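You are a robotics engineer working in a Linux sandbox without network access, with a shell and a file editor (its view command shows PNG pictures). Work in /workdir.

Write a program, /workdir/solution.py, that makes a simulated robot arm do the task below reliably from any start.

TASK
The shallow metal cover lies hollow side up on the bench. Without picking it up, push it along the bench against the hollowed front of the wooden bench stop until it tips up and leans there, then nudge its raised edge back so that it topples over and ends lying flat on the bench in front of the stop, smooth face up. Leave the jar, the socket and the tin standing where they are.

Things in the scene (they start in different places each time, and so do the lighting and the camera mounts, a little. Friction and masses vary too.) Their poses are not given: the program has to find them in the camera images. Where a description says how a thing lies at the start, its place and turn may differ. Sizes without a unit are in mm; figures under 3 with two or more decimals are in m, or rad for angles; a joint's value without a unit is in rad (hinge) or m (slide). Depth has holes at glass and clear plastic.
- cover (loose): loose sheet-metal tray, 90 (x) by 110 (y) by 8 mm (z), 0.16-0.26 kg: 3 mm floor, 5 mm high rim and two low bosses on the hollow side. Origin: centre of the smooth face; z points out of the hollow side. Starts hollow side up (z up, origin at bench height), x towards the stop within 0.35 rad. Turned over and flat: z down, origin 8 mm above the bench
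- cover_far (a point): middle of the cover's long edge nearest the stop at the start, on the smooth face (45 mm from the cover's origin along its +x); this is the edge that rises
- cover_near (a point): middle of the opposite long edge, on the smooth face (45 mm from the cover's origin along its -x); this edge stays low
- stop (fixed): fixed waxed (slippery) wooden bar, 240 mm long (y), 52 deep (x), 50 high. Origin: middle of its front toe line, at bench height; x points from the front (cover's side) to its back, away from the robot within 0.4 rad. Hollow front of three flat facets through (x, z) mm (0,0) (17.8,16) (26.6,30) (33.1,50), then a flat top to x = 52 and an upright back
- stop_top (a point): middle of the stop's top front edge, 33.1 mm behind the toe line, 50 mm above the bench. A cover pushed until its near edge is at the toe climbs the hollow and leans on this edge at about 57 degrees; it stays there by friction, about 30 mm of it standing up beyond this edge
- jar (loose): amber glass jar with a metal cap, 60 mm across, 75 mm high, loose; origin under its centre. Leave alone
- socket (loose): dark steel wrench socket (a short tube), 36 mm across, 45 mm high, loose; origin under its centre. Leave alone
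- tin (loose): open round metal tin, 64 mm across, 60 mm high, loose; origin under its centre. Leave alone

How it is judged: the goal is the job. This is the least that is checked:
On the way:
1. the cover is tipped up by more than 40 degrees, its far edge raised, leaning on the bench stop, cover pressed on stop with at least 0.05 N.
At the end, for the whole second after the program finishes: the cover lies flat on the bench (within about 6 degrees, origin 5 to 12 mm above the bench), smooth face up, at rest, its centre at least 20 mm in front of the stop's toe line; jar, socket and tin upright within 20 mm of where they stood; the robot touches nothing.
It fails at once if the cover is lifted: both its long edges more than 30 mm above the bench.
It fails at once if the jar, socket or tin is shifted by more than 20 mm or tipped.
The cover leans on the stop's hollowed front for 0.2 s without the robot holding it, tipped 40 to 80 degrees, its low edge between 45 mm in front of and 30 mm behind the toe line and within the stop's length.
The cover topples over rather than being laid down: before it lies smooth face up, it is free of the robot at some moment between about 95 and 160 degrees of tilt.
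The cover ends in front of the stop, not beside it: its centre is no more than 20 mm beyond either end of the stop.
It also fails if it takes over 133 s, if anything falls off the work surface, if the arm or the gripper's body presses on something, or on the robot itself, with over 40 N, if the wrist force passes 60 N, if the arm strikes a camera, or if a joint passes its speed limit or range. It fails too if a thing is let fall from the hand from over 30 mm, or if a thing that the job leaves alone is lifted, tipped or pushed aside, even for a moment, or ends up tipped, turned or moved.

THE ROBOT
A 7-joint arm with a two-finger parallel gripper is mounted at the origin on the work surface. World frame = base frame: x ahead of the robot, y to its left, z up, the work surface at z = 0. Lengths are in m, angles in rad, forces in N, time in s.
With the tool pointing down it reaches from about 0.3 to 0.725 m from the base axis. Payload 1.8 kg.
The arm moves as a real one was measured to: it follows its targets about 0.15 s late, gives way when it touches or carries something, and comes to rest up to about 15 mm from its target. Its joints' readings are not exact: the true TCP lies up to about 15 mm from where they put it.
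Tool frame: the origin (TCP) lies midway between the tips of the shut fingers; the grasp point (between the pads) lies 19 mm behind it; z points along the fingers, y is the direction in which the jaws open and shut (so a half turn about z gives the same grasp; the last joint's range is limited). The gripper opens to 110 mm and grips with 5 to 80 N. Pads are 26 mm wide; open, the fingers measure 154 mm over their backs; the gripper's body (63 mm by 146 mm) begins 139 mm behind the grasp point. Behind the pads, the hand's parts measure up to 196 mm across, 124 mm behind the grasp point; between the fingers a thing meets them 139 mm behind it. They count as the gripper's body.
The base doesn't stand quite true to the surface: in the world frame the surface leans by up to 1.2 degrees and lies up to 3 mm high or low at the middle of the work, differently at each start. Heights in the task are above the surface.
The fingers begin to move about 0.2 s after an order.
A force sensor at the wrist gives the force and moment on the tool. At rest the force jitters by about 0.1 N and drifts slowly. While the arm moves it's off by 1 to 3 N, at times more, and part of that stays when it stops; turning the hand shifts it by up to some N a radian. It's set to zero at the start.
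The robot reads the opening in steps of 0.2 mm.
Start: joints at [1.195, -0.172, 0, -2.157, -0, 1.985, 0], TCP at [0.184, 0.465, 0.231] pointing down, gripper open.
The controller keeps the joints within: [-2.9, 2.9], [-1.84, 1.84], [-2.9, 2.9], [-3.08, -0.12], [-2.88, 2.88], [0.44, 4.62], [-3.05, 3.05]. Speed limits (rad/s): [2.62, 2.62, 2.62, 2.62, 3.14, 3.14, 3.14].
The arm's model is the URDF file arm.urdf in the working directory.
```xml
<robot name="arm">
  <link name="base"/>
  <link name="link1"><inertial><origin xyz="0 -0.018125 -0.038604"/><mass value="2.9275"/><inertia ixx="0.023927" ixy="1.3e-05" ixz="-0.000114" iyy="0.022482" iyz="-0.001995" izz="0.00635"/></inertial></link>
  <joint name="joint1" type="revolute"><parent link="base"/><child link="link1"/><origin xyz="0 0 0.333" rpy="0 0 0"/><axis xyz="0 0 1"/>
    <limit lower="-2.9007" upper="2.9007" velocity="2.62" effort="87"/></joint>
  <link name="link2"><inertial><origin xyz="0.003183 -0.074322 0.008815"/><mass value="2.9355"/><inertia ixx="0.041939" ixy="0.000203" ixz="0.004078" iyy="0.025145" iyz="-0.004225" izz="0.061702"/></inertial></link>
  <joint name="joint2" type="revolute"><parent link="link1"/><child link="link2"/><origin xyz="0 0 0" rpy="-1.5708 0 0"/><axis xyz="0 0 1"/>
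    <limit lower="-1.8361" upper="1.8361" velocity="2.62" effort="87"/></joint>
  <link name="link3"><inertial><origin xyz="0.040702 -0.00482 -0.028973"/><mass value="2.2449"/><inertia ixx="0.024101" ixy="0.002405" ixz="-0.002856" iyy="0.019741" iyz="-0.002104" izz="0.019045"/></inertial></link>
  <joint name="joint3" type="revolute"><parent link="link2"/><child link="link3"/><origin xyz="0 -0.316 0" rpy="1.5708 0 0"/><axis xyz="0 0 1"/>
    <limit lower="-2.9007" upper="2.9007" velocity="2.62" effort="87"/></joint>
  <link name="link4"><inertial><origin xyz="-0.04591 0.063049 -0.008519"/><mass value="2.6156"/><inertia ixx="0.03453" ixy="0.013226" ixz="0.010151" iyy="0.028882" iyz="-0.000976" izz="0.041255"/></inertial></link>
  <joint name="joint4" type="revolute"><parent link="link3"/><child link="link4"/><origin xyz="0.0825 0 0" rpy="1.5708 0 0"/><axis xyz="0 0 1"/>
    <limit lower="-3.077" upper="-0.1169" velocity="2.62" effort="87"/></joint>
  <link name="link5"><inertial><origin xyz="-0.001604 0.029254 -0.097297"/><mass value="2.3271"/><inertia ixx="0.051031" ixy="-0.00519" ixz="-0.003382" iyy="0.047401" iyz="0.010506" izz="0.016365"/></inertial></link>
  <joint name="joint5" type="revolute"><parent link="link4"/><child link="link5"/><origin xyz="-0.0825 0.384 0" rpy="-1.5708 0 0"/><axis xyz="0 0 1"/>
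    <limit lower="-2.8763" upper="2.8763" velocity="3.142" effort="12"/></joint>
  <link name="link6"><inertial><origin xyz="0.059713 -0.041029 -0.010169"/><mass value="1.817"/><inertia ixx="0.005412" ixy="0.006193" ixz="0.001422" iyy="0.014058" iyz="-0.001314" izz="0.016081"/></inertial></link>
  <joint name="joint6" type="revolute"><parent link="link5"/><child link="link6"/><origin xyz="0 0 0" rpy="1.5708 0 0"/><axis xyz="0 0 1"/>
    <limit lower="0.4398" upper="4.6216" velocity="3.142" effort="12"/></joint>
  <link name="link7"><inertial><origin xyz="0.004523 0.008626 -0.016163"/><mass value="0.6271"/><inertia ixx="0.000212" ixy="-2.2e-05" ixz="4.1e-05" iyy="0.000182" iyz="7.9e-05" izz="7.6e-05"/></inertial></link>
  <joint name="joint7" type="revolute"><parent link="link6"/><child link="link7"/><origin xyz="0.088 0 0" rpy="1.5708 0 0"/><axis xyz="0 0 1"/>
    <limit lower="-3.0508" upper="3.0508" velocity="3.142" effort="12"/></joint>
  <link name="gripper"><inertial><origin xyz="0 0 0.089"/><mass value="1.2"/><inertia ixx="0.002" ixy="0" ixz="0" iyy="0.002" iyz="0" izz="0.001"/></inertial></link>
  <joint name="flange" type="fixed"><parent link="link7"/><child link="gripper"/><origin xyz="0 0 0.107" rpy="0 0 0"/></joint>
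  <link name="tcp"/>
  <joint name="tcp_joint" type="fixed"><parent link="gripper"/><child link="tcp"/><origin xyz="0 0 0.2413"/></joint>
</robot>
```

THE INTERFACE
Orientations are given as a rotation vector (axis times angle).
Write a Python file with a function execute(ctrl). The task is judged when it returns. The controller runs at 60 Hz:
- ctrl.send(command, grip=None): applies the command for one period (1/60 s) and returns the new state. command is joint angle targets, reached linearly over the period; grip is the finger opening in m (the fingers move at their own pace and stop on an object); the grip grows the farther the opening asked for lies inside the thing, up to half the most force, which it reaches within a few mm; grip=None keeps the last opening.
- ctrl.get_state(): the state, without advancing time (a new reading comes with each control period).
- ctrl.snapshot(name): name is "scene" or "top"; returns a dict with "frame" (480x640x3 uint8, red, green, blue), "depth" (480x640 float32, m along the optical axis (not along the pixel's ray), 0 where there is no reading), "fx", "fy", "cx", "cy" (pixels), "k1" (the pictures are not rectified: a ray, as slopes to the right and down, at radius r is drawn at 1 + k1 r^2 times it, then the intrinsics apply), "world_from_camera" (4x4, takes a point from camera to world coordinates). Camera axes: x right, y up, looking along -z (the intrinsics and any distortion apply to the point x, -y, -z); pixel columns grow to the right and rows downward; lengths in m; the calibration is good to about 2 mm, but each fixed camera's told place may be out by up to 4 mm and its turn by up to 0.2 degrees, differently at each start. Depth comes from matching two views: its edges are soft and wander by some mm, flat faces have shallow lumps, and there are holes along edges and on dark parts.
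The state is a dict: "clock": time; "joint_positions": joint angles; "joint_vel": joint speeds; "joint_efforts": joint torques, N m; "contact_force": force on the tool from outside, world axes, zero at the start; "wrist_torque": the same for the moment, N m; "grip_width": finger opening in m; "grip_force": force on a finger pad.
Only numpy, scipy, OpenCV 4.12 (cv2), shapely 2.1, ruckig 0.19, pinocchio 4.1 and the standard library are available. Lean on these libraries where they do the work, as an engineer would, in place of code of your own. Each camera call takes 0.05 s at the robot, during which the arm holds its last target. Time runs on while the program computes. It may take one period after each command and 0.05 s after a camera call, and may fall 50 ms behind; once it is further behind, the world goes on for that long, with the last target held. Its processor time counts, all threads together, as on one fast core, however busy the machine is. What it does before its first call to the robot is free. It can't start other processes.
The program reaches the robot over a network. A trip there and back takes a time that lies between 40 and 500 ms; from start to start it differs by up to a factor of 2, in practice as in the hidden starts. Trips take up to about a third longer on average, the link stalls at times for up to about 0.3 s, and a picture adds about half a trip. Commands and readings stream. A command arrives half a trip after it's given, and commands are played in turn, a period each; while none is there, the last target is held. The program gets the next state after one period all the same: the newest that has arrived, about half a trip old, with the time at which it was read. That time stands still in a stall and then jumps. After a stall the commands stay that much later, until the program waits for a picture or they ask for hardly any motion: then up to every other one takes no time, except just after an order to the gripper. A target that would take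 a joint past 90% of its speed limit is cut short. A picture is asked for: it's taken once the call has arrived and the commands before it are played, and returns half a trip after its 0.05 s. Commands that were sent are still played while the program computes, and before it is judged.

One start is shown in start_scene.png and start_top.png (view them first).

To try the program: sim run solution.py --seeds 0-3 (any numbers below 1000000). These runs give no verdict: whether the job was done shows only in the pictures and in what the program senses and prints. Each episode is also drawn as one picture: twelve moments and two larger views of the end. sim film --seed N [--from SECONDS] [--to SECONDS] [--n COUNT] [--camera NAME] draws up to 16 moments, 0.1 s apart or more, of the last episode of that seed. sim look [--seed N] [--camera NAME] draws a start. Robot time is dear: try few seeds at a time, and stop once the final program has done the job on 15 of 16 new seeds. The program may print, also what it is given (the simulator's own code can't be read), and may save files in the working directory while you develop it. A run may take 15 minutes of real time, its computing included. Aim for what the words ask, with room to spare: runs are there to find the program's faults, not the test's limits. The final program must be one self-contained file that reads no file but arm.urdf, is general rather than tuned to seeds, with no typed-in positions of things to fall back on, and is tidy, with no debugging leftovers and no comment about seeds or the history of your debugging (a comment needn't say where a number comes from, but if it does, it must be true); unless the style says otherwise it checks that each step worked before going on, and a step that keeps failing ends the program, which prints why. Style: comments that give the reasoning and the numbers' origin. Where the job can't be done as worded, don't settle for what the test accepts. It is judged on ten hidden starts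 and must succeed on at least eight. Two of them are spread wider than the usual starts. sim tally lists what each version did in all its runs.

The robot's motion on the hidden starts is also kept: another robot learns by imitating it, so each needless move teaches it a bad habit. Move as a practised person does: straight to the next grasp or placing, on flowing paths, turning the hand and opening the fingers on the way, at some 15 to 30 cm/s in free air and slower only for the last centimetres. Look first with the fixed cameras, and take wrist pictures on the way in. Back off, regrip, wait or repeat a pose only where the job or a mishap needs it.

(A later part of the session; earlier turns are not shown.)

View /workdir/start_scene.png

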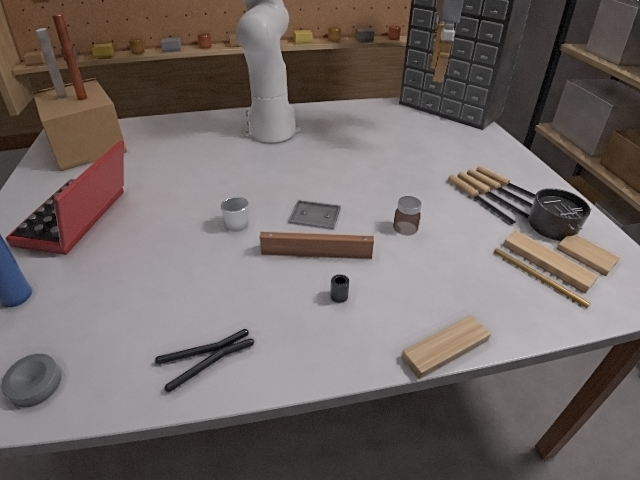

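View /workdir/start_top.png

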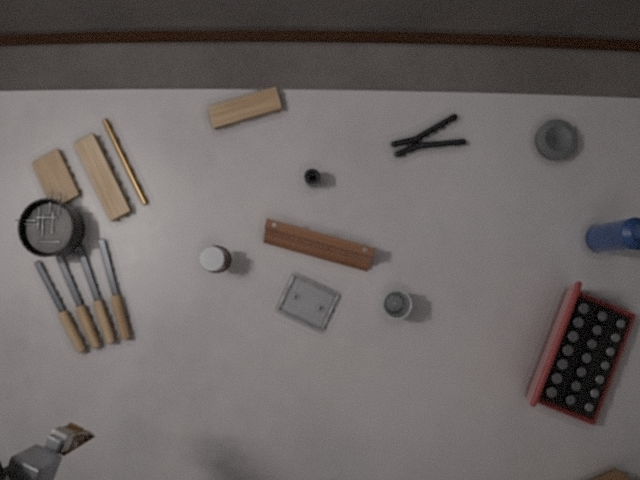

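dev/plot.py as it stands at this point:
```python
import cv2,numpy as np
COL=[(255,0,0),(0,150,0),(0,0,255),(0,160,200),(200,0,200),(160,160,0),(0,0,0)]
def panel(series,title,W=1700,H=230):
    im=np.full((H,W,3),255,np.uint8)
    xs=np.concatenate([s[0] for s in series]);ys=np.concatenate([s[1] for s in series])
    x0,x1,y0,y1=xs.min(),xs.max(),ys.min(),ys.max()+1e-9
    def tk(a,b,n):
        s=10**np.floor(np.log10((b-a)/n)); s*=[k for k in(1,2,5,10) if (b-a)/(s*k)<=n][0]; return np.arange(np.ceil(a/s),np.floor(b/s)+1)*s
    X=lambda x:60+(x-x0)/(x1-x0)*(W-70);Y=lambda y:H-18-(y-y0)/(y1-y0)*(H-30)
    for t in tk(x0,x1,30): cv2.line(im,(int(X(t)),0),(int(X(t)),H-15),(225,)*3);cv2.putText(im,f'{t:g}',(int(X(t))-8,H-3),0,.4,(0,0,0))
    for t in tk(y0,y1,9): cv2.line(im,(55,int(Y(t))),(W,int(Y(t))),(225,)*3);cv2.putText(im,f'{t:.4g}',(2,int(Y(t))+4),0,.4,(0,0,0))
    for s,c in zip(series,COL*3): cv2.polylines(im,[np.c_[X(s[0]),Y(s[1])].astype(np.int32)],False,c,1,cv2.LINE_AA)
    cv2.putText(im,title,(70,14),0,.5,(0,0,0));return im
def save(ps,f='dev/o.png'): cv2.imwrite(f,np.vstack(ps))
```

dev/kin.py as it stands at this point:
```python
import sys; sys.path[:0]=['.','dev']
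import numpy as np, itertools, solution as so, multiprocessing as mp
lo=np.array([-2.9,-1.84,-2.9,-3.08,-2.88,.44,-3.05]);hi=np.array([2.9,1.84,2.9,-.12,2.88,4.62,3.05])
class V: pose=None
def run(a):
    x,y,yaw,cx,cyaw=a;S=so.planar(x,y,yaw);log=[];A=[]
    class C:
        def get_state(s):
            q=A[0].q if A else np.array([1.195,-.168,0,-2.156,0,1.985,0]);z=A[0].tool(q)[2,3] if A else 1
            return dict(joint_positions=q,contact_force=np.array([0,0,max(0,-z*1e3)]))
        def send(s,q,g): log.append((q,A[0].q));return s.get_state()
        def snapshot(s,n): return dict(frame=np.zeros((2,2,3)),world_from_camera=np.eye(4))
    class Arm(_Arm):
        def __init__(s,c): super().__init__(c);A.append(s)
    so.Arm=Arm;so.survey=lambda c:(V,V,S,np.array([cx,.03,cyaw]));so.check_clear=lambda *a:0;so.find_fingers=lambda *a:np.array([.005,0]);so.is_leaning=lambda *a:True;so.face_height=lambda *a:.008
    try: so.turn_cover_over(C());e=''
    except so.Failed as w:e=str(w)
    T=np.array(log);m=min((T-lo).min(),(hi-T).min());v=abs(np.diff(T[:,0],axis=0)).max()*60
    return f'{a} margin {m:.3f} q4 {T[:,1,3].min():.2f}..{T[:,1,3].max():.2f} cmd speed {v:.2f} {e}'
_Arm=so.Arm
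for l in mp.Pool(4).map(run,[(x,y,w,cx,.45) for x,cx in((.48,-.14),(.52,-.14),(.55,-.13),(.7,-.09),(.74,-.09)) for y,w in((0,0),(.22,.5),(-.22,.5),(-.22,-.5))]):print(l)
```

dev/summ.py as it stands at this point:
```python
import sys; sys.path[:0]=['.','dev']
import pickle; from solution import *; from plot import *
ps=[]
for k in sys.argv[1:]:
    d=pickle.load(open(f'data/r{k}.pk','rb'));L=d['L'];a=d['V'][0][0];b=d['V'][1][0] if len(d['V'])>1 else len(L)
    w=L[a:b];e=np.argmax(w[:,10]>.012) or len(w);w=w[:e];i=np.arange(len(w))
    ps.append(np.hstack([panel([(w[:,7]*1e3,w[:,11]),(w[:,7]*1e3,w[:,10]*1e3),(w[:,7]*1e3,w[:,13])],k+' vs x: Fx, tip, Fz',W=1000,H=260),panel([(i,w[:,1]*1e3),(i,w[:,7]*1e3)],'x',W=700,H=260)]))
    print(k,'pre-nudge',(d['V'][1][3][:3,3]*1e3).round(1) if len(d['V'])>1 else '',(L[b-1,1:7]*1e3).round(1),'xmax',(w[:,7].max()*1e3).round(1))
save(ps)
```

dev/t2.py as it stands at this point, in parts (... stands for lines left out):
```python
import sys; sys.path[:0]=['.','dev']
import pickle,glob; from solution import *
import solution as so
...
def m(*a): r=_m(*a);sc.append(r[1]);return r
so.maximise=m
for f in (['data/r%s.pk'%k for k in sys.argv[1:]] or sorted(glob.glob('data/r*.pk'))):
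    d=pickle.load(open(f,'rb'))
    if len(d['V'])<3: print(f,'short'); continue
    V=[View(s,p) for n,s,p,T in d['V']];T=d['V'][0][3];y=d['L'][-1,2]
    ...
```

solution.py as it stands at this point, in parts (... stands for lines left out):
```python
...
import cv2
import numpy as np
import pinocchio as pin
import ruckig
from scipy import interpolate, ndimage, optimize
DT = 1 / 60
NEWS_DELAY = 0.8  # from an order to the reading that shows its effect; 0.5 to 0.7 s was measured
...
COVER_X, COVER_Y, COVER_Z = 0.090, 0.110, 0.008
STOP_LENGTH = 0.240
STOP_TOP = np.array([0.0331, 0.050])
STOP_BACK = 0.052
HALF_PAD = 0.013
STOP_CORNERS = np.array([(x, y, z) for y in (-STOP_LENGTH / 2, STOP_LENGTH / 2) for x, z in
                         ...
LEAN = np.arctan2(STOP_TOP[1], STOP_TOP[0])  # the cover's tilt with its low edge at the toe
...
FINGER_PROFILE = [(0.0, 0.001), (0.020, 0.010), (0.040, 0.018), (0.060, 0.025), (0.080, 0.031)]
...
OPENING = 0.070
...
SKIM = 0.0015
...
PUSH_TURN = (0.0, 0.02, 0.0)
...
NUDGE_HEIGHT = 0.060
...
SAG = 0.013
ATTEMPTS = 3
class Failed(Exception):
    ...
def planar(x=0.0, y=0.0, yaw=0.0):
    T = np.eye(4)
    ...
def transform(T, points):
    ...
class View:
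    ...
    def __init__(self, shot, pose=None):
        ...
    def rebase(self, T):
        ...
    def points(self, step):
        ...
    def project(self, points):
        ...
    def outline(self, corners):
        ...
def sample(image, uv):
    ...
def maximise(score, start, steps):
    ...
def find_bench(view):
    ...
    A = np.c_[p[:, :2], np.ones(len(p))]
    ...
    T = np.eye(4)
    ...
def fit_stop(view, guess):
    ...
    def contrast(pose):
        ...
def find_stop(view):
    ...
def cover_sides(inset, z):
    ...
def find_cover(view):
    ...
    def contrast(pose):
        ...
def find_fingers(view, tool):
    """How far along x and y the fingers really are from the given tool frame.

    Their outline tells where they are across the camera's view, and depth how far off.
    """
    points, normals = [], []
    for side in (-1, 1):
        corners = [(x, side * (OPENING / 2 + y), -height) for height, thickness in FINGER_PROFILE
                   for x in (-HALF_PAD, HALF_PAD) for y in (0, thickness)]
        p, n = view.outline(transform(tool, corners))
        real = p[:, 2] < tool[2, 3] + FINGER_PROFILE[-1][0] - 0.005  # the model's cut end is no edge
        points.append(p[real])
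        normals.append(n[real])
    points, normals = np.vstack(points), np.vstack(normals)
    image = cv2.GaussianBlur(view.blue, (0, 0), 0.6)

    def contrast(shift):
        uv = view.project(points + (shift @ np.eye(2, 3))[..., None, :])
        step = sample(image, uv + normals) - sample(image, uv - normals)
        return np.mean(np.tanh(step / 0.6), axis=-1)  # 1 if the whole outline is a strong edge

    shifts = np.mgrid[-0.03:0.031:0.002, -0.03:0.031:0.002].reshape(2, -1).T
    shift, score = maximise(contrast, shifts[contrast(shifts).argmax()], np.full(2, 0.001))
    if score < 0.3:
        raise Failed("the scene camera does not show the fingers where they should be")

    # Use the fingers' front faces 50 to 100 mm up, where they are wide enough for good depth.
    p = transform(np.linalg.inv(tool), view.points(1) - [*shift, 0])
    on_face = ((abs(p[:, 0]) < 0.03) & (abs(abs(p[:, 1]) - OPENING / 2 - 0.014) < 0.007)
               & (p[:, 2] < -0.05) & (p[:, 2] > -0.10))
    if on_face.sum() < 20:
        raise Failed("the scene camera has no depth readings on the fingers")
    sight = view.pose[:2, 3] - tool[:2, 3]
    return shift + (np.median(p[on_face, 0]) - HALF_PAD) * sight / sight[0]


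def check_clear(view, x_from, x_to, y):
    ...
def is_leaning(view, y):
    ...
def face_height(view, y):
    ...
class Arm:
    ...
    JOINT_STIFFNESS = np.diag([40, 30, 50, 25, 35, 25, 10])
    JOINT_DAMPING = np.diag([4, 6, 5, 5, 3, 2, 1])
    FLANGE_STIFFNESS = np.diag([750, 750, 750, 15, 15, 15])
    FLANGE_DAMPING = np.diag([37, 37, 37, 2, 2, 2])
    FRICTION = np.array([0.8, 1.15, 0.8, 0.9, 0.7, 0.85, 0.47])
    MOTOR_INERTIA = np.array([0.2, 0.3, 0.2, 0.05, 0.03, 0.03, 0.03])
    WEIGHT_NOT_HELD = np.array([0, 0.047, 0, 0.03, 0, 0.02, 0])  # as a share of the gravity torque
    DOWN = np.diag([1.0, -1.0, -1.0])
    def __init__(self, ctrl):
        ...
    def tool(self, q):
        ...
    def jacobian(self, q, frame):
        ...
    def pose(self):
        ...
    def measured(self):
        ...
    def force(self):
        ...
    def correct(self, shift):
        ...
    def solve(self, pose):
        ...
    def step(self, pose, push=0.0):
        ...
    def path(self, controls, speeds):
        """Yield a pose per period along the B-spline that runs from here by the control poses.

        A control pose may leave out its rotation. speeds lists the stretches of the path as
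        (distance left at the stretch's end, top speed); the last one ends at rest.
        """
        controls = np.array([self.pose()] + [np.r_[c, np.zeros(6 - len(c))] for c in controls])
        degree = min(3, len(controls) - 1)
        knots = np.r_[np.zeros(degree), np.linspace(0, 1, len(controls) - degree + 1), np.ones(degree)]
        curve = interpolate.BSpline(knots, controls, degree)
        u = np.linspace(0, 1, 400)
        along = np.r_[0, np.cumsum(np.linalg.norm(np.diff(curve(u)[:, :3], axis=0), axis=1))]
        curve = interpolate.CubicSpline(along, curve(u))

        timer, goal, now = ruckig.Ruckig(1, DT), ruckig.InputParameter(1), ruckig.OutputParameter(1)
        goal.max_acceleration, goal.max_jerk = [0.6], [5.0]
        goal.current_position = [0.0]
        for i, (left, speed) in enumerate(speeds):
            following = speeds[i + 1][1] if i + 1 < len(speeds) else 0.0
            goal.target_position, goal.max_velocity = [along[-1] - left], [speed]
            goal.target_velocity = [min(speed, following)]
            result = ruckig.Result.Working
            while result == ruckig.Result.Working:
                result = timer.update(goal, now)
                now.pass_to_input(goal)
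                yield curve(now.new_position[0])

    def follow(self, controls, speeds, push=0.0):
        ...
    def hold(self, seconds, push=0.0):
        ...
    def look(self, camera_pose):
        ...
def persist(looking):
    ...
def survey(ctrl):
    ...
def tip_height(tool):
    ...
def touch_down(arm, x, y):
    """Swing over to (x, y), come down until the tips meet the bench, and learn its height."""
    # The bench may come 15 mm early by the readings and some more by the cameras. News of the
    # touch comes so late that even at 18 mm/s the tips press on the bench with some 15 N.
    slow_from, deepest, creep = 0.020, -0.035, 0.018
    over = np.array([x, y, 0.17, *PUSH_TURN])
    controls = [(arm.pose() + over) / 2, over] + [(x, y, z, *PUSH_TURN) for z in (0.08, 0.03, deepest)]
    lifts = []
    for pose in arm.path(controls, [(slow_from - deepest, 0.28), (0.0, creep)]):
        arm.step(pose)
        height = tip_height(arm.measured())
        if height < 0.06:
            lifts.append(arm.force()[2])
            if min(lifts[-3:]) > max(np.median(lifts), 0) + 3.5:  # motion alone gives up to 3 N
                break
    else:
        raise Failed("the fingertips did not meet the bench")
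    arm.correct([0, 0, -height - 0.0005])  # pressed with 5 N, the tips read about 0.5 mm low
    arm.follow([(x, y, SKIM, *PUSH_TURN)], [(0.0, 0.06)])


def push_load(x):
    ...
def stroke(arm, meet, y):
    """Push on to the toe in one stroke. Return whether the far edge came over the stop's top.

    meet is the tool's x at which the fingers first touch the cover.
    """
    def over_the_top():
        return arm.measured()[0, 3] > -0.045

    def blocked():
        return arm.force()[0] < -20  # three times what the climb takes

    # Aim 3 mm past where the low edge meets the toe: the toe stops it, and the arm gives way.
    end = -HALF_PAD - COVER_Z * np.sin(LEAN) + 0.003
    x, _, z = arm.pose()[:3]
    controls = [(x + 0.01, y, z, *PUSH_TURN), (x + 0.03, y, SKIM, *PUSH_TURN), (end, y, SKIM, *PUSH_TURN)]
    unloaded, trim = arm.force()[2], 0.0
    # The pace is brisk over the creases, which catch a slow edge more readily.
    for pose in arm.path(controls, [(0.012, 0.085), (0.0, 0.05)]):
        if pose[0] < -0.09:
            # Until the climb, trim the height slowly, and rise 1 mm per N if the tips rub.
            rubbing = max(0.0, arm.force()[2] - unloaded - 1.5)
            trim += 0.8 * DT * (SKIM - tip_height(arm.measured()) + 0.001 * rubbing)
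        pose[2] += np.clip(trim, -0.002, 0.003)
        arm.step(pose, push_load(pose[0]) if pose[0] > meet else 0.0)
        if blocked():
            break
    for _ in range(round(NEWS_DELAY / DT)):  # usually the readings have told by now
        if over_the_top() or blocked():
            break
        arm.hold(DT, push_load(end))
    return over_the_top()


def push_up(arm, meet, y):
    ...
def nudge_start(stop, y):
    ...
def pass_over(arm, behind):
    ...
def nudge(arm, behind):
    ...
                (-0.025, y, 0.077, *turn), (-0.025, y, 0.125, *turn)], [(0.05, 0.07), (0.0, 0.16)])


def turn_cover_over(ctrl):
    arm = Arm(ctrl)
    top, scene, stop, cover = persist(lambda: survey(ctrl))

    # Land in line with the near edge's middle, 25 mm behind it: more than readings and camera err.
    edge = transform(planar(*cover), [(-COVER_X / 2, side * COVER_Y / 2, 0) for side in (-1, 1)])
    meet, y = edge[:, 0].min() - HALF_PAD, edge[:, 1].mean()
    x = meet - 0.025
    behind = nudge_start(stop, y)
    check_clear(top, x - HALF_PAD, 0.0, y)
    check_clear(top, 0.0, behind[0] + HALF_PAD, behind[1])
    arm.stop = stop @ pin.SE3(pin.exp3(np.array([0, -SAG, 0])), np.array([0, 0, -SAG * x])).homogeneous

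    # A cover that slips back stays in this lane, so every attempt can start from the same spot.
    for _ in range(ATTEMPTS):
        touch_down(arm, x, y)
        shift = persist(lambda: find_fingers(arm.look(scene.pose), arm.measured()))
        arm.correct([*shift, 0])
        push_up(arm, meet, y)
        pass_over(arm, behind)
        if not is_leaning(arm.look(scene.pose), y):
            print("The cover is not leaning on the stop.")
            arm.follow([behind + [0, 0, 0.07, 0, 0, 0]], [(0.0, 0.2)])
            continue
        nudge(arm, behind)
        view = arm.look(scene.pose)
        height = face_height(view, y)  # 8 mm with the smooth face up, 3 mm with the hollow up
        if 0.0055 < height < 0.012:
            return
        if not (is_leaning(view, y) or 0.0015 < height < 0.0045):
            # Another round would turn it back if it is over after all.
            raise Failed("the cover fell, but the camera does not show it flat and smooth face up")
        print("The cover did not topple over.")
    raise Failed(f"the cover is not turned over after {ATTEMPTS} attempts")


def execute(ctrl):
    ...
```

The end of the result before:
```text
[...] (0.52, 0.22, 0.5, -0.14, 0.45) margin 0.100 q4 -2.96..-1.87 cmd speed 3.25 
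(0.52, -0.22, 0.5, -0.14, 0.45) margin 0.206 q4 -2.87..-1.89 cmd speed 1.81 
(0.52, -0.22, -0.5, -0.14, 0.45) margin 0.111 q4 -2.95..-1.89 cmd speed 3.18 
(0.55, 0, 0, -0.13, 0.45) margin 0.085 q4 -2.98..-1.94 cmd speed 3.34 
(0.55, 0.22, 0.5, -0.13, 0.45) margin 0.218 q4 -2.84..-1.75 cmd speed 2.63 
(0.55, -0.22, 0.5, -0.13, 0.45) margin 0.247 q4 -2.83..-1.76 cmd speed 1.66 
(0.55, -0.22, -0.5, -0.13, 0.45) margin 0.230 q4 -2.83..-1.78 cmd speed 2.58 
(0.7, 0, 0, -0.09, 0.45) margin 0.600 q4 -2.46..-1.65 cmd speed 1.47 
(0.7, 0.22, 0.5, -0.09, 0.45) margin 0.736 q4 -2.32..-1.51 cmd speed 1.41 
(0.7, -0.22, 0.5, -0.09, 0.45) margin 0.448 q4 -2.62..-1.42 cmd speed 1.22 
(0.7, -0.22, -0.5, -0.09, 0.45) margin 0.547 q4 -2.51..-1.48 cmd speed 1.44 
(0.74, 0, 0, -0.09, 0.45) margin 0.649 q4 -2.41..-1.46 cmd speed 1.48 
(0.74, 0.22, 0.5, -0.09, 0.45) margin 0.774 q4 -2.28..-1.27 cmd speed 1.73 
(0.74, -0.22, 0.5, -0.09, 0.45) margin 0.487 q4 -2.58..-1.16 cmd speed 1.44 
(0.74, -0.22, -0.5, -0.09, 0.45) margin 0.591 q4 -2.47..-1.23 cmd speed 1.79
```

```bash
cd /workdir; sed -i "s/y=d\['L'\]\[-1,2\]/y=d['L'][d['V'][0][0]+100,2]/" dev/t2.py; cat >> dev/t2.py <<'E'
    r=[]
    for w in(0,.5):
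        v=View(d['V'][0][1],d['V'][0][2]);rgb=np.log(v.shot['frame'].astype('f4')+5);v.blue=(1+w)*rgb[...,2]-w*rgb[...,0]
        r.append((find_fingers(v,d['V'][0][3])*1e3,round(sc[-1],2)))
        v=View(d['shots'][1][2],d['V'][0][2]);rgb=np.log(v.shot['frame'].astype('f4')+5);v.blue=(1+w)*rgb[...,2]-w*rgb[...,0]
        try: find_fingers(v,d['V'][0][3])
        except Failed: pass
        r.append(round(sc[-1],2))
    p=V[-2].points(1);print('     ',*r,'leancount',np.sum((p[:,0]>.035)&(p[:,0]<.055)&(abs(p[:,1]-y)<.055)&(p[:,2]>.066)&(p[:,2]<.085)))
E
python3 dev/t2.py; python3 - <<'E'
import sys; sys.path[:0]=['.','dev']
import pickle; from plot import *
ps=[]
for k in('509439','562826'):
    d=pickle.load(open(f'data/r{k}.pk','rb'));Q=np.array([l[0] for l in d['log']]);V=np.array([l[1]['joint_vel'] for l in d['log']]);i=np.arange(len(Q)-1);L=d['L']
    ps+=[panel([(i,np.diff(Q[:,j])*60) for j in range(7)],'cmd vel'),panel([(i,V[1:,j]) for j in range(7)],'vel'),panel([(i,np.minimum(np.linalg.norm(np.diff(L[:,1:4],axis=0),axis=1)*60,.35))],'tcp speed')]
save(ps)
E
```

View /workdir/dev/o.png

```text
data/r509439.pk shift [-11.   -6.7] 0.47 depth-x resid -0.0 [False, True, False] [ 1.3 -0.2  7.3]
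      (array([-11. ,  -6.7]), np.float64(0.47)) 0.01 (array([-10.9,  -6.7]), np.float64(0.54)) 0.01 leancount 129
data/r522094.pk shift [-7.   3.7] 0.76 depth-x resid -0.1 [False, True, False] [ 0.9 -1.7  7. ]
      (array([-7. ,  3.7]), np.float64(0.76)) 0.0 (array([-7.1,  3.7]), np.float64(0.82)) 0.0 leancount 130
data/r528791.pk shift [-4.3 -2.8] 0.82 depth-x resid 0.0 [False, True, False] [2.7 0.1 7.4]
      (array([-4.3, -2.8]), np.float64(0.82)) 0.02 (array([-4.3, -2.9]), np.float64(0.86)) 0.02 leancount 125
data/r532779.pk shift [-9.4  0.2] 0.82 depth-x resid 0.0 [False, True, False] [1.5 0.9 6.8]
      (array([-9.4,  0.2]), np.float64(0.82)) 0.02 (array([-9.4,  0.1]), np.float64(0.85)) 0.02 leancount 109
data/r538478.pk shift [-11.5  -4.6] 0.6 depth-x resid 0.1 [False, True, False] [ 2.2 -0.9  7.5]
      (array([-11.5,  -4.6]), np.float64(0.6)) 0.02 (array([-11.5,  -4.5]), np.float64(0.65)) 0.02 leancount 91
data/r538863.pk shift [-9.6 -0.4] 0.6 depth-x resid 0.2 [False, True, False] [3.4 0.8 7.8]
      (array([-9.6, -0.4]), np.float64(0.6)) 0.01 (array([-9.6, -0.5]), np.float64(0.64)) 0.01 leancount 128
data/r543637.pk shift [-9.5 14.7] 0.8 depth-x resid 0.0 [False, False, False, True, False] [1.9 4.4 2.6 0.4 7.6]
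      (array([-9.5, 14.7]), np.float64(0.8)) 0.0 (array([-9.5, 14.9]), np.float64(0.84)) 0.0 leancount 102
data/r547933.pk shift [-2.7  5.5] 0.76 depth-x resid 0.0 [False, True, False] [3.  0.1 7.5]
      (array([-2.7,  5.5]), np.float64(0.76)) 0.01 (array([-2.7,  5.5]), np.float64(0.81)) 0.01 leancount 148
data/r562826.pk shift [-13.1   3.7] 0.69 depth-x resid -0.4 [False, True, False] [2.1 0.  6.4]
      (array([-13.1,   3.7]), np.float64(0.69)) 0.0 (array([-13.1,   3.7]), np.float64(0.74)) 0.01 leancount 109
data/r577685.pk shift [-11.9  -0.7] 0.74 depth-x resid -0.1 [False, True, False] [2.1 0.2 7. ]
      (array([-11.9,  -0.7]), np.float64(0.74)) 0.01 (array([-11.9,  -0.6]), np.float64(0.78)) 0.02 leancount 124
```

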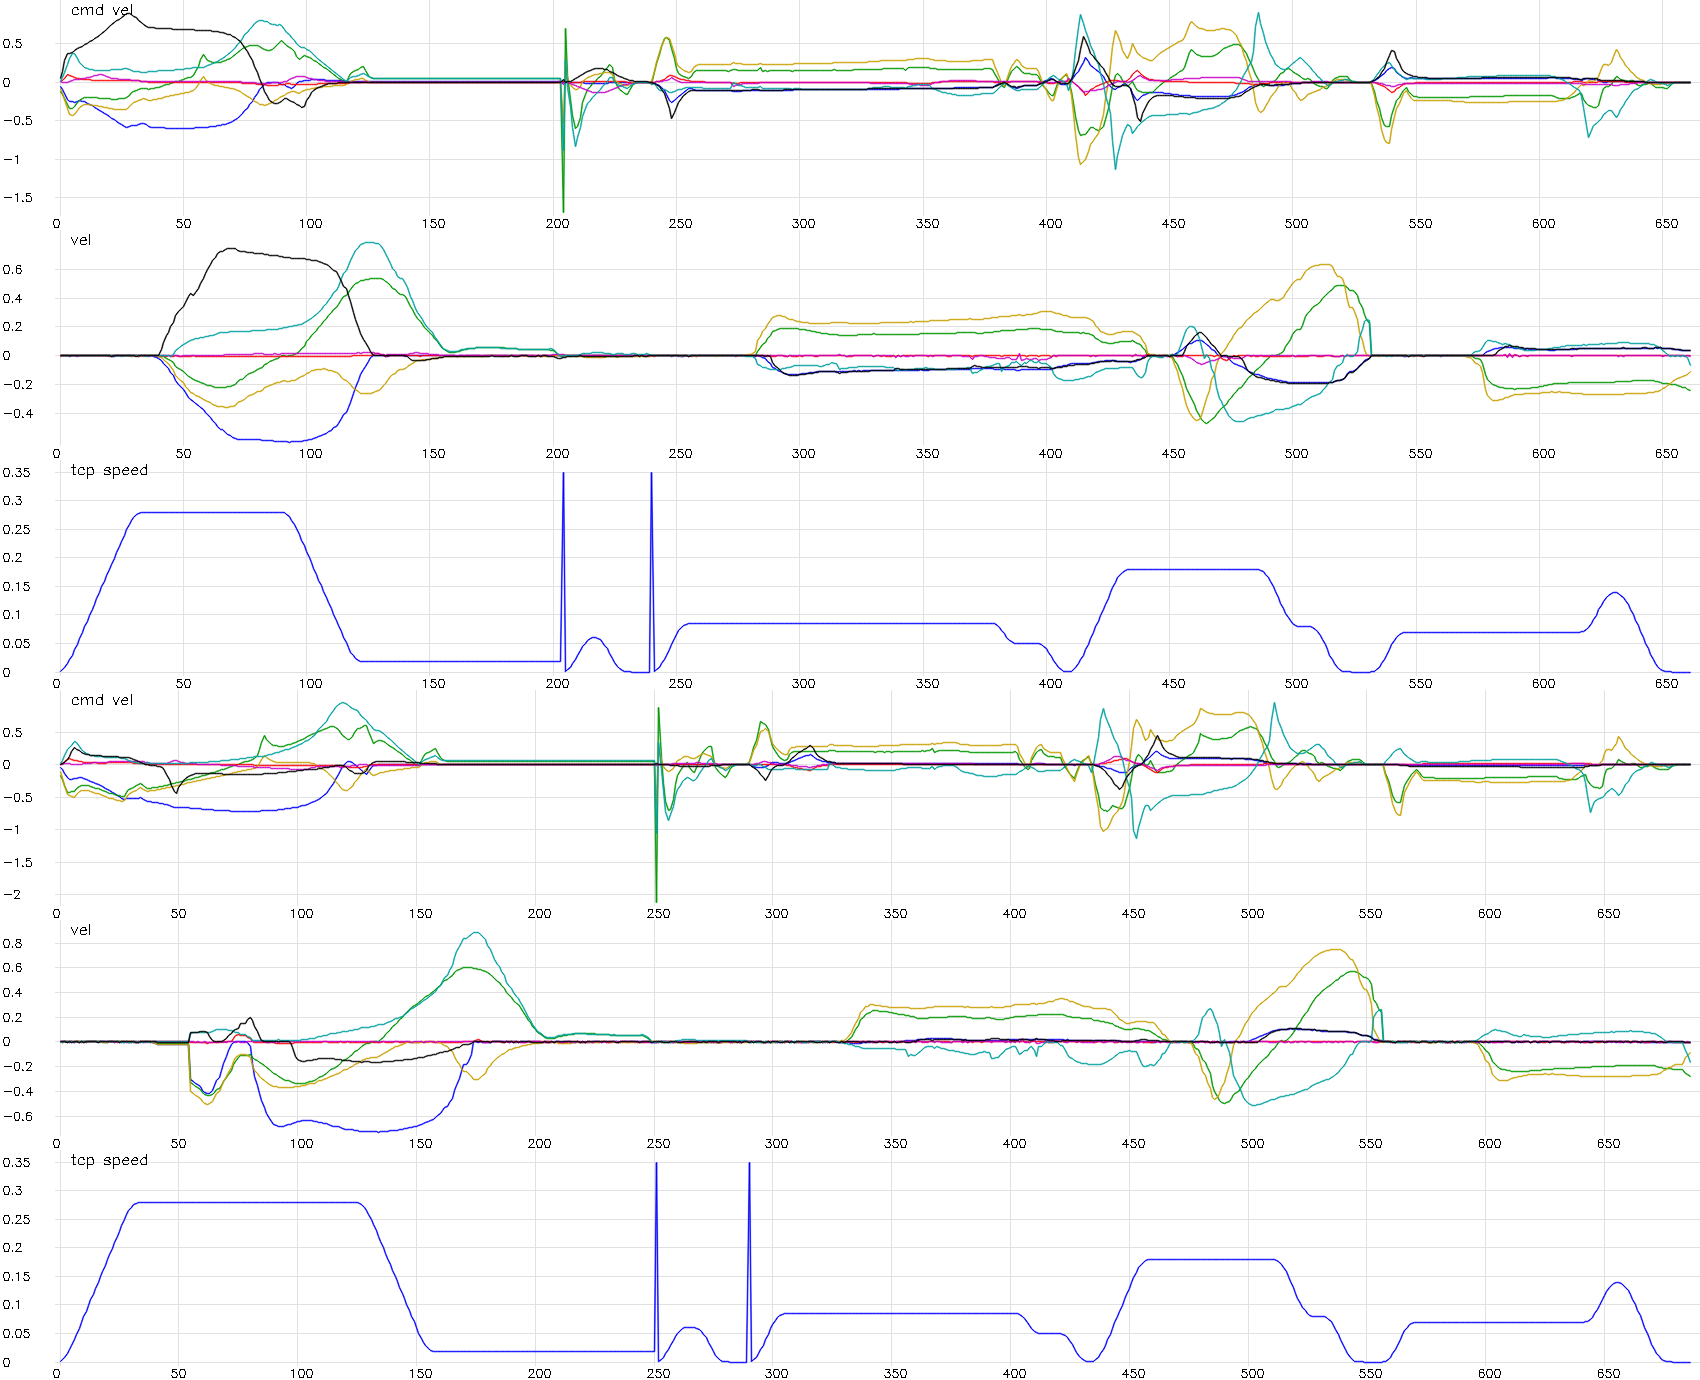

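```bash
cd /workdir; python3 - <<'E'
s=open('solution.py').read()
def rep(a,b):
    global s
    assert s.count(a)==1,a
    s=s.replace(a,b)
rep('''        goal.current_position = [0.0]
''','''        goal.current_position = [0.0]
        self.velocity = np.zeros(7)  # a path starts from rest, also after one that a touch cut short
''')
rep('    if score < 0.3:\n','    if score < 0.2:  # pictures with the fingers scored over 0.45, those without under 0.05\n')
rep('''            if min(lifts[-3:]) > max(np.median(lifts), 0) + 3.5:  # motion alone gives up to 3 N
                break
''','''        # Motion alone gives up to 3 N, so ask for more, in three readings running.
        if height < 0.03 and min(lifts[-3:]) > max(np.median(lifts), 0) + 3.5:
            break
''')
rep('''    controls = [(x + 0.01, y, z, *PUSH_TURN), (x + 0.03, y, SKIM, *PUSH_TURN), (end, y, SKIM, *PUSH_TURN)]
''','''    # The first two control poses bring the fingers in line before they reach the cover.
    controls = [(*p, *PUSH_TURN) for p in ((x + 0.01, y, z), (x + 0.03, y, SKIM), (end, y, SKIM))]
''')
rep('''    arm.stop = stop @ pin.SE3(pin.exp3(np.array([0, -SAG, 0])), np.array([0, 0, -SAG * x])).homogeneous
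''','''    # To make up for the sag, aim at a bench that slopes upwards from the landing spot.
    slope = pin.SE3(pin.exp3(np.array([0, -SAG, 0])), np.array([0, 0, -SAG * x]))
    arm.stop = stop @ slope.homogeneous
''')
rep('''    # Land in line with the near edge's middle, 25 mm behind it: more than readings and camera err.
''','''    # Land in line with the near edge's middle, and 25 mm short of it, which is more than the
    # joint readings (15 mm) and the camera (8 mm) can be out together.
''')
open('solution.py','w').write(s)
E
python3 dev/kin.py | sed -n '9,20p'; sim run solution.py --seeds 100-103
```

```text
(0.55, 0, 0, -0.13, 0.45) margin 0.091 q4 -2.98..-1.94 cmd speed 1.24 
(0.55, 0.22, 0.5, -0.13, 0.45) margin 0.224 q4 -2.84..-1.75 cmd speed 1.14 
(0.55, -0.22, 0.5, -0.13, 0.45) margin 0.247 q4 -2.83..-1.76 cmd speed 1.14 
(0.55, -0.22, -0.5, -0.13, 0.45) margin 0.236 q4 -2.83..-1.78 cmd speed 1.24 
(0.7, 0, 0, -0.09, 0.45) margin 0.600 q4 -2.46..-1.65 cmd speed 1.26 
(0.7, 0.22, 0.5, -0.09, 0.45) margin 0.736 q4 -2.32..-1.51 cmd speed 1.41 
(0.7, -0.22, 0.5, -0.09, 0.45) margin 0.448 q4 -2.62..-1.42 cmd speed 1.22 
(0.7, -0.22, -0.5, -0.09, 0.45) margin 0.547 q4 -2.51..-1.48 cmd speed 1.44 
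(0.74, 0, 0, -0.09, 0.45) margin 0.649 q4 -2.41..-1.46 cmd speed 1.48 
(0.74, 0.22, 0.5, -0.09, 0.45) margin 0.774 q4 -2.28..-1.27 cmd speed 1.73 
(0.74, -0.22, 0.5, -0.09, 0.45) margin 0.487 q4 -2.58..-1.16 cmd speed 1.44 
(0.74, -0.22, -0.5, -0.09, 0.45) margin 0.591 q4 -2.47..-1.23 cmd speed 1.79 
seed 100: ran (15.96 s, 0.22 s of it while the program computed)
  peaks (forces smoothed over 0.04 s; joint_speed as a share of its limit): {'wrist_N': 13.87, 'joint_speed': 0.31}
  printed:
    The cover lies smooth face up in front of the stop.
seed 101: ran (16.74 s, 0.15 s of it while the program computed)
  peaks (forces smoothed over 0.04 s; joint_speed as a share of its limit): {'wrist_N': 16.68, 'joint_speed': 0.27}
  printed:
    The cover lies smooth face up in front of the stop.
seed 102: ran (15.94 s, 0.26 s of it while the program computed)
  peaks (forces smoothed over 0.04 s; joint_speed as a share of its limit): {'wrist_N': 15.33, 'joint_speed': 0.31}
  printed:
    The cover lies smooth face up in front of the stop.
seed 103: ran (17.54 s, 0.23 s of it while the program computed)
  peaks (forces smoothed over 0.04 s; joint_speed as a share of its limit): {'wrist_N': 14.59, 'joint_speed': 0.33}
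  printed:
    The cover lies smooth face up in front of the stop.
seed 100 drawn, picture: /workdir/pics/film_25_100.png
seed 101 drawn, picture: /workdir/pics/film_25_101.png
seed 102 drawn, picture: /workdir/pics/film_25_102.png
seed 103 drawn, picture: /workdir/pics/film_25_103.png
4 run
```

View /workdir/pics/film_25_100.png

```bash
cd /workdir; sim film --seed 100 --from 13.0 --to 14.5 --n 16
```

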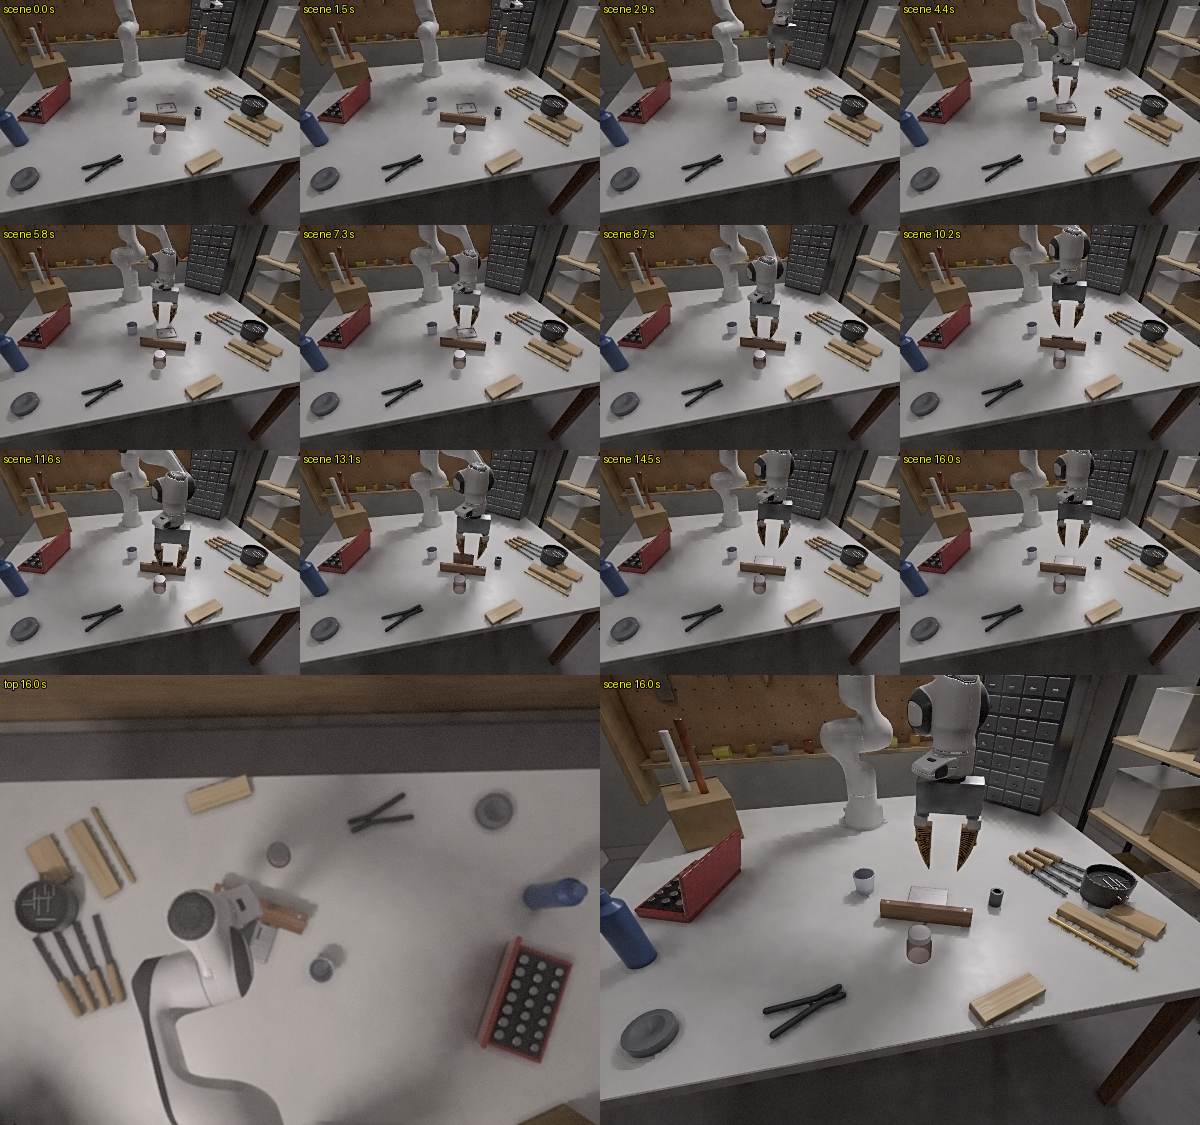

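```text
picture: /workdir/pics/part_1_100.png
```

```bash
cd /workdir; python3 -c "
import cv2,numpy as np
a=cv2.imread('pics/part_1_100.png');print(a.shape)
t=[cv2.resize(a[r*225+65:r*225+145,c*300+125:c*300+205],None,fx=3,fy=3,interpolation=cv2.INTER_CUBIC) for r in range(4) for c in range(4)]
f=cv2.imread('pics/film_25_100.png');z=[cv2.resize(f[860:980,200:440],None,fx=4,fy=4,interpolation=cv2.INTER_CUBIC),cv2.resize(f[840:960,810:1050],None,fx=4,fy=4,interpolation=cv2.INTER_CUBIC)]
cv2.imwrite('dev/o.png',np.vstack([np.hstack(t[:8]),np.hstack(t[8:]),np.hstack(z)]))"
```

View /workdir/dev/o.png

```text
(900, 1200, 3)
```

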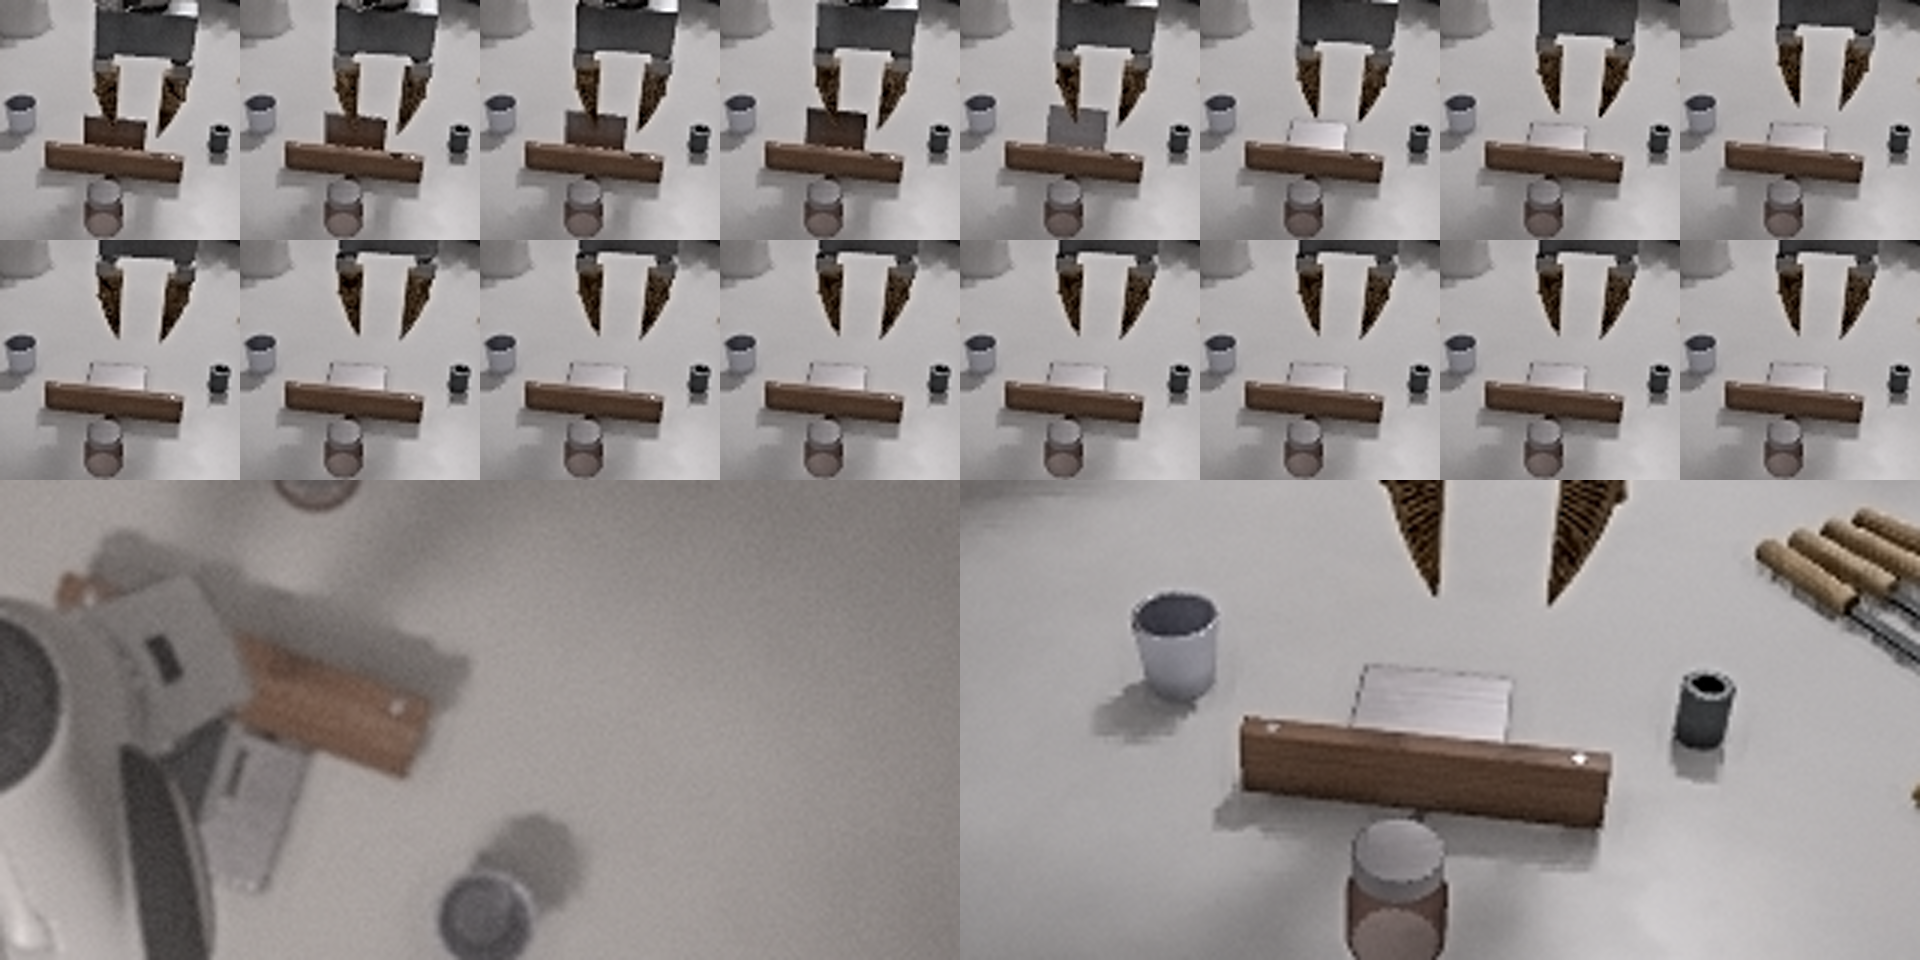

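```bash
cd /workdir; for r in 104-107 108-111 112-115; do sim run solution.py --seeds $r > out.txt; grep -v 'printed:\|drawn' out.txt | sed 's/(forces.*limit)//'; [ $(grep -c 'lies smooth' out.txt) = 4 ] || break; done; python3 -c "
import cv2,numpy as np,glob
T=[]
for s in range(100,116):
    f=glob.glob(f'pics/film_*_{s}.png')
    if not f: continue
    f=cv2.imread(f[0]);st=cv2.resize(f[65:170,85:235],(300,210),interpolation=cv2.INTER_CUBIC);en=f[675+130:675+340,770:1070]
    t=np.hstack([st,en]);cv2.putText(t,str(s),(4,16),0,.6,(0,255,0),2);T.append(t)
T+=[0*T[0]]*(18-len(T))
cv2.imwrite('dev/o.png',np.vstack([np.hstack(T[i:i+3]) for i in range(0,18,3)]))"; sim tally solution.py
```

View /workdir/dev/o.png

```text
seed 104: ran (16.41 s, 0.15 s of it while the program computed)
  peaks : {'wrist_N': 16.73, 'joint_speed': 0.31}
    The cover lies smooth face up in front of the stop.
seed 105: ran (16.96 s, 0.21 s of it while the program computed)
  peaks : {'wrist_N': 16.63, 'joint_speed': 0.31}
    The cover lies smooth face up in front of the stop.
seed 106: ran (16.87 s, 0.17 s of it while the program computed)
  peaks : {'wrist_N': 15.46, 'joint_speed': 0.3}
    The cover lies smooth face up in front of the stop.
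seed 107: ran (17.32 s, 0.08 s of it while the program computed)
  peaks : {'wrist_N': 16.39, 'joint_speed': 0.37}
    The cover lies smooth face up in front of the stop.
4 run
seed 108: ran (17.34 s, 0.2 s of it while the program computed)
  peaks : {'wrist_N': 15.76, 'joint_speed': 0.27}
    The cover lies smooth face up in front of the stop.
seed 109: ran (15.35 s, 0.2 s of it while the program computed)
  peaks : {'wrist_N': 13.84, 'joint_speed': 0.3}
    The cover lies smooth face up in front of the stop.
seed 110: ran (17.17 s, 0.2 s of it while the program computed)
  peaks : {'wrist_N': 15.5, 'joint_speed': 0.27}
    The cover lies smooth face up in front of the stop.
seed 111: ran (17.47 s, 0.16 s of it while the program computed)
  peaks : {'wrist_N': 18.95, 'joint_speed': 0.3}
    The cover lies smooth face up in front of the stop.
4 run
seed 112: ran (16.28 s, 0.17 s of it while the program computed)
  peaks : {'wrist_N': 13.35, 'joint_speed': 0.26}
    The cover lies smooth face up in front of the stop.
seed 113: ran (16.14 s, 0.18 s of it while the program computed)
  peaks : {'wrist_N': 14.42, 'joint_speed': 0.3}
    The cover lies smooth face up in front of the stop.
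seed 114: ran (17.59 s, 0.16 s of it while the program computed)
  peaks : {'wrist_N': 15.4, 'joint_speed': 0.3}
    The cover lies smooth face up in front of the stop.
seed 115: ran (16.52 s, 0.22 s of it while the program computed)
  peaks : {'wrist_N': 15.25, 'joint_speed': 0.3}
    The cover lies smooth face up in front of the stop.
4 run
version 1, dev/snap.py: 6 runs, on seeds 0-5; peak wrist force 0 N, highest fall 0 mm, largest shift of a thing to be left alone 0 mm
version 2, dev/e1.py: 1 runs, on seeds 1; peak wrist force 34 N, highest fall 21 mm, largest shift of a thing to be left alone 0 mm
version 3, dev/logged.py: 1 runs, on seeds 1; peak wrist force 28 N, highest fall 0 mm, largest shift of a thing to be left alone 0 mm
version 4, dev/e2.py: 1 runs, on seeds 1; peak wrist force 16 N, highest fall 0 mm, largest shift of a thing to be left alone 0 mm
version 5, dev/e2.py: 1 runs, on seeds 1; peak wrist force 14 N, highest fall 0 mm, largest shift of a thing to be left alone 0 mm
version 6, dev/logged.py: 3 runs, on seeds 1-3; peak wrist force 15 N, highest fall 16 mm, largest shift of a thing to be left alone 0 mm
version 7, dev/logged.py: 4 runs, on seeds 0,4-6; peak wrist force 18 N, highest fall 17 mm, largest shift of a thing to be left alone 0 mm
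version 8, dev/e3.py: 1 runs, on seeds 1; peak wrist force 30 N, highest fall 15 mm, largest shift of a thing to be left alone 0 mm
version 9, dev/logged.py: 3 runs, on seeds 7-9; peak wrist force 21 N, highest fall 17 mm, largest shift of a thing to be left alone 0 mm
version 10, solution.py as it stands: 16 runs, on seeds 100-115; peak wrist force 19 N, highest fall 19 mm, largest shift of a thing to be left alone 0 mm
```

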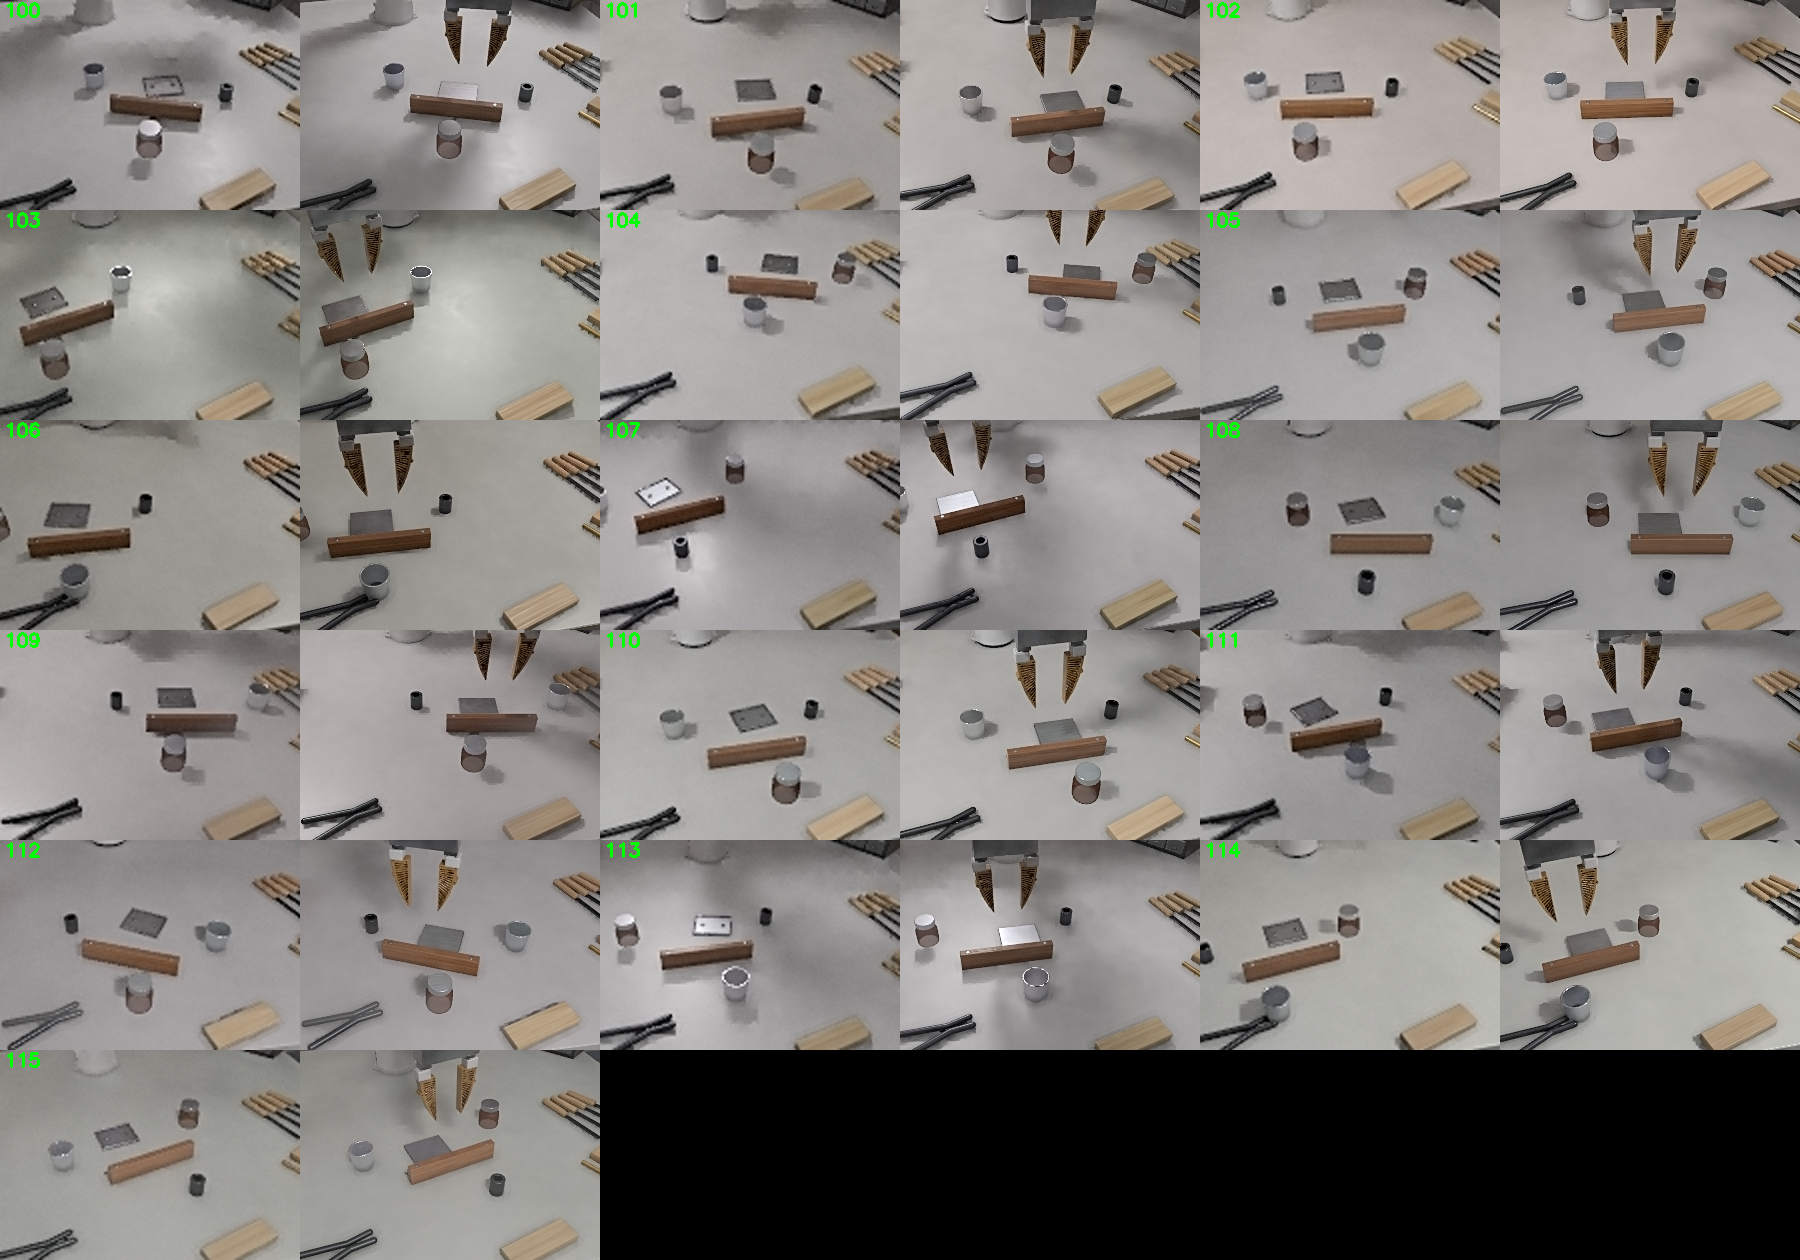

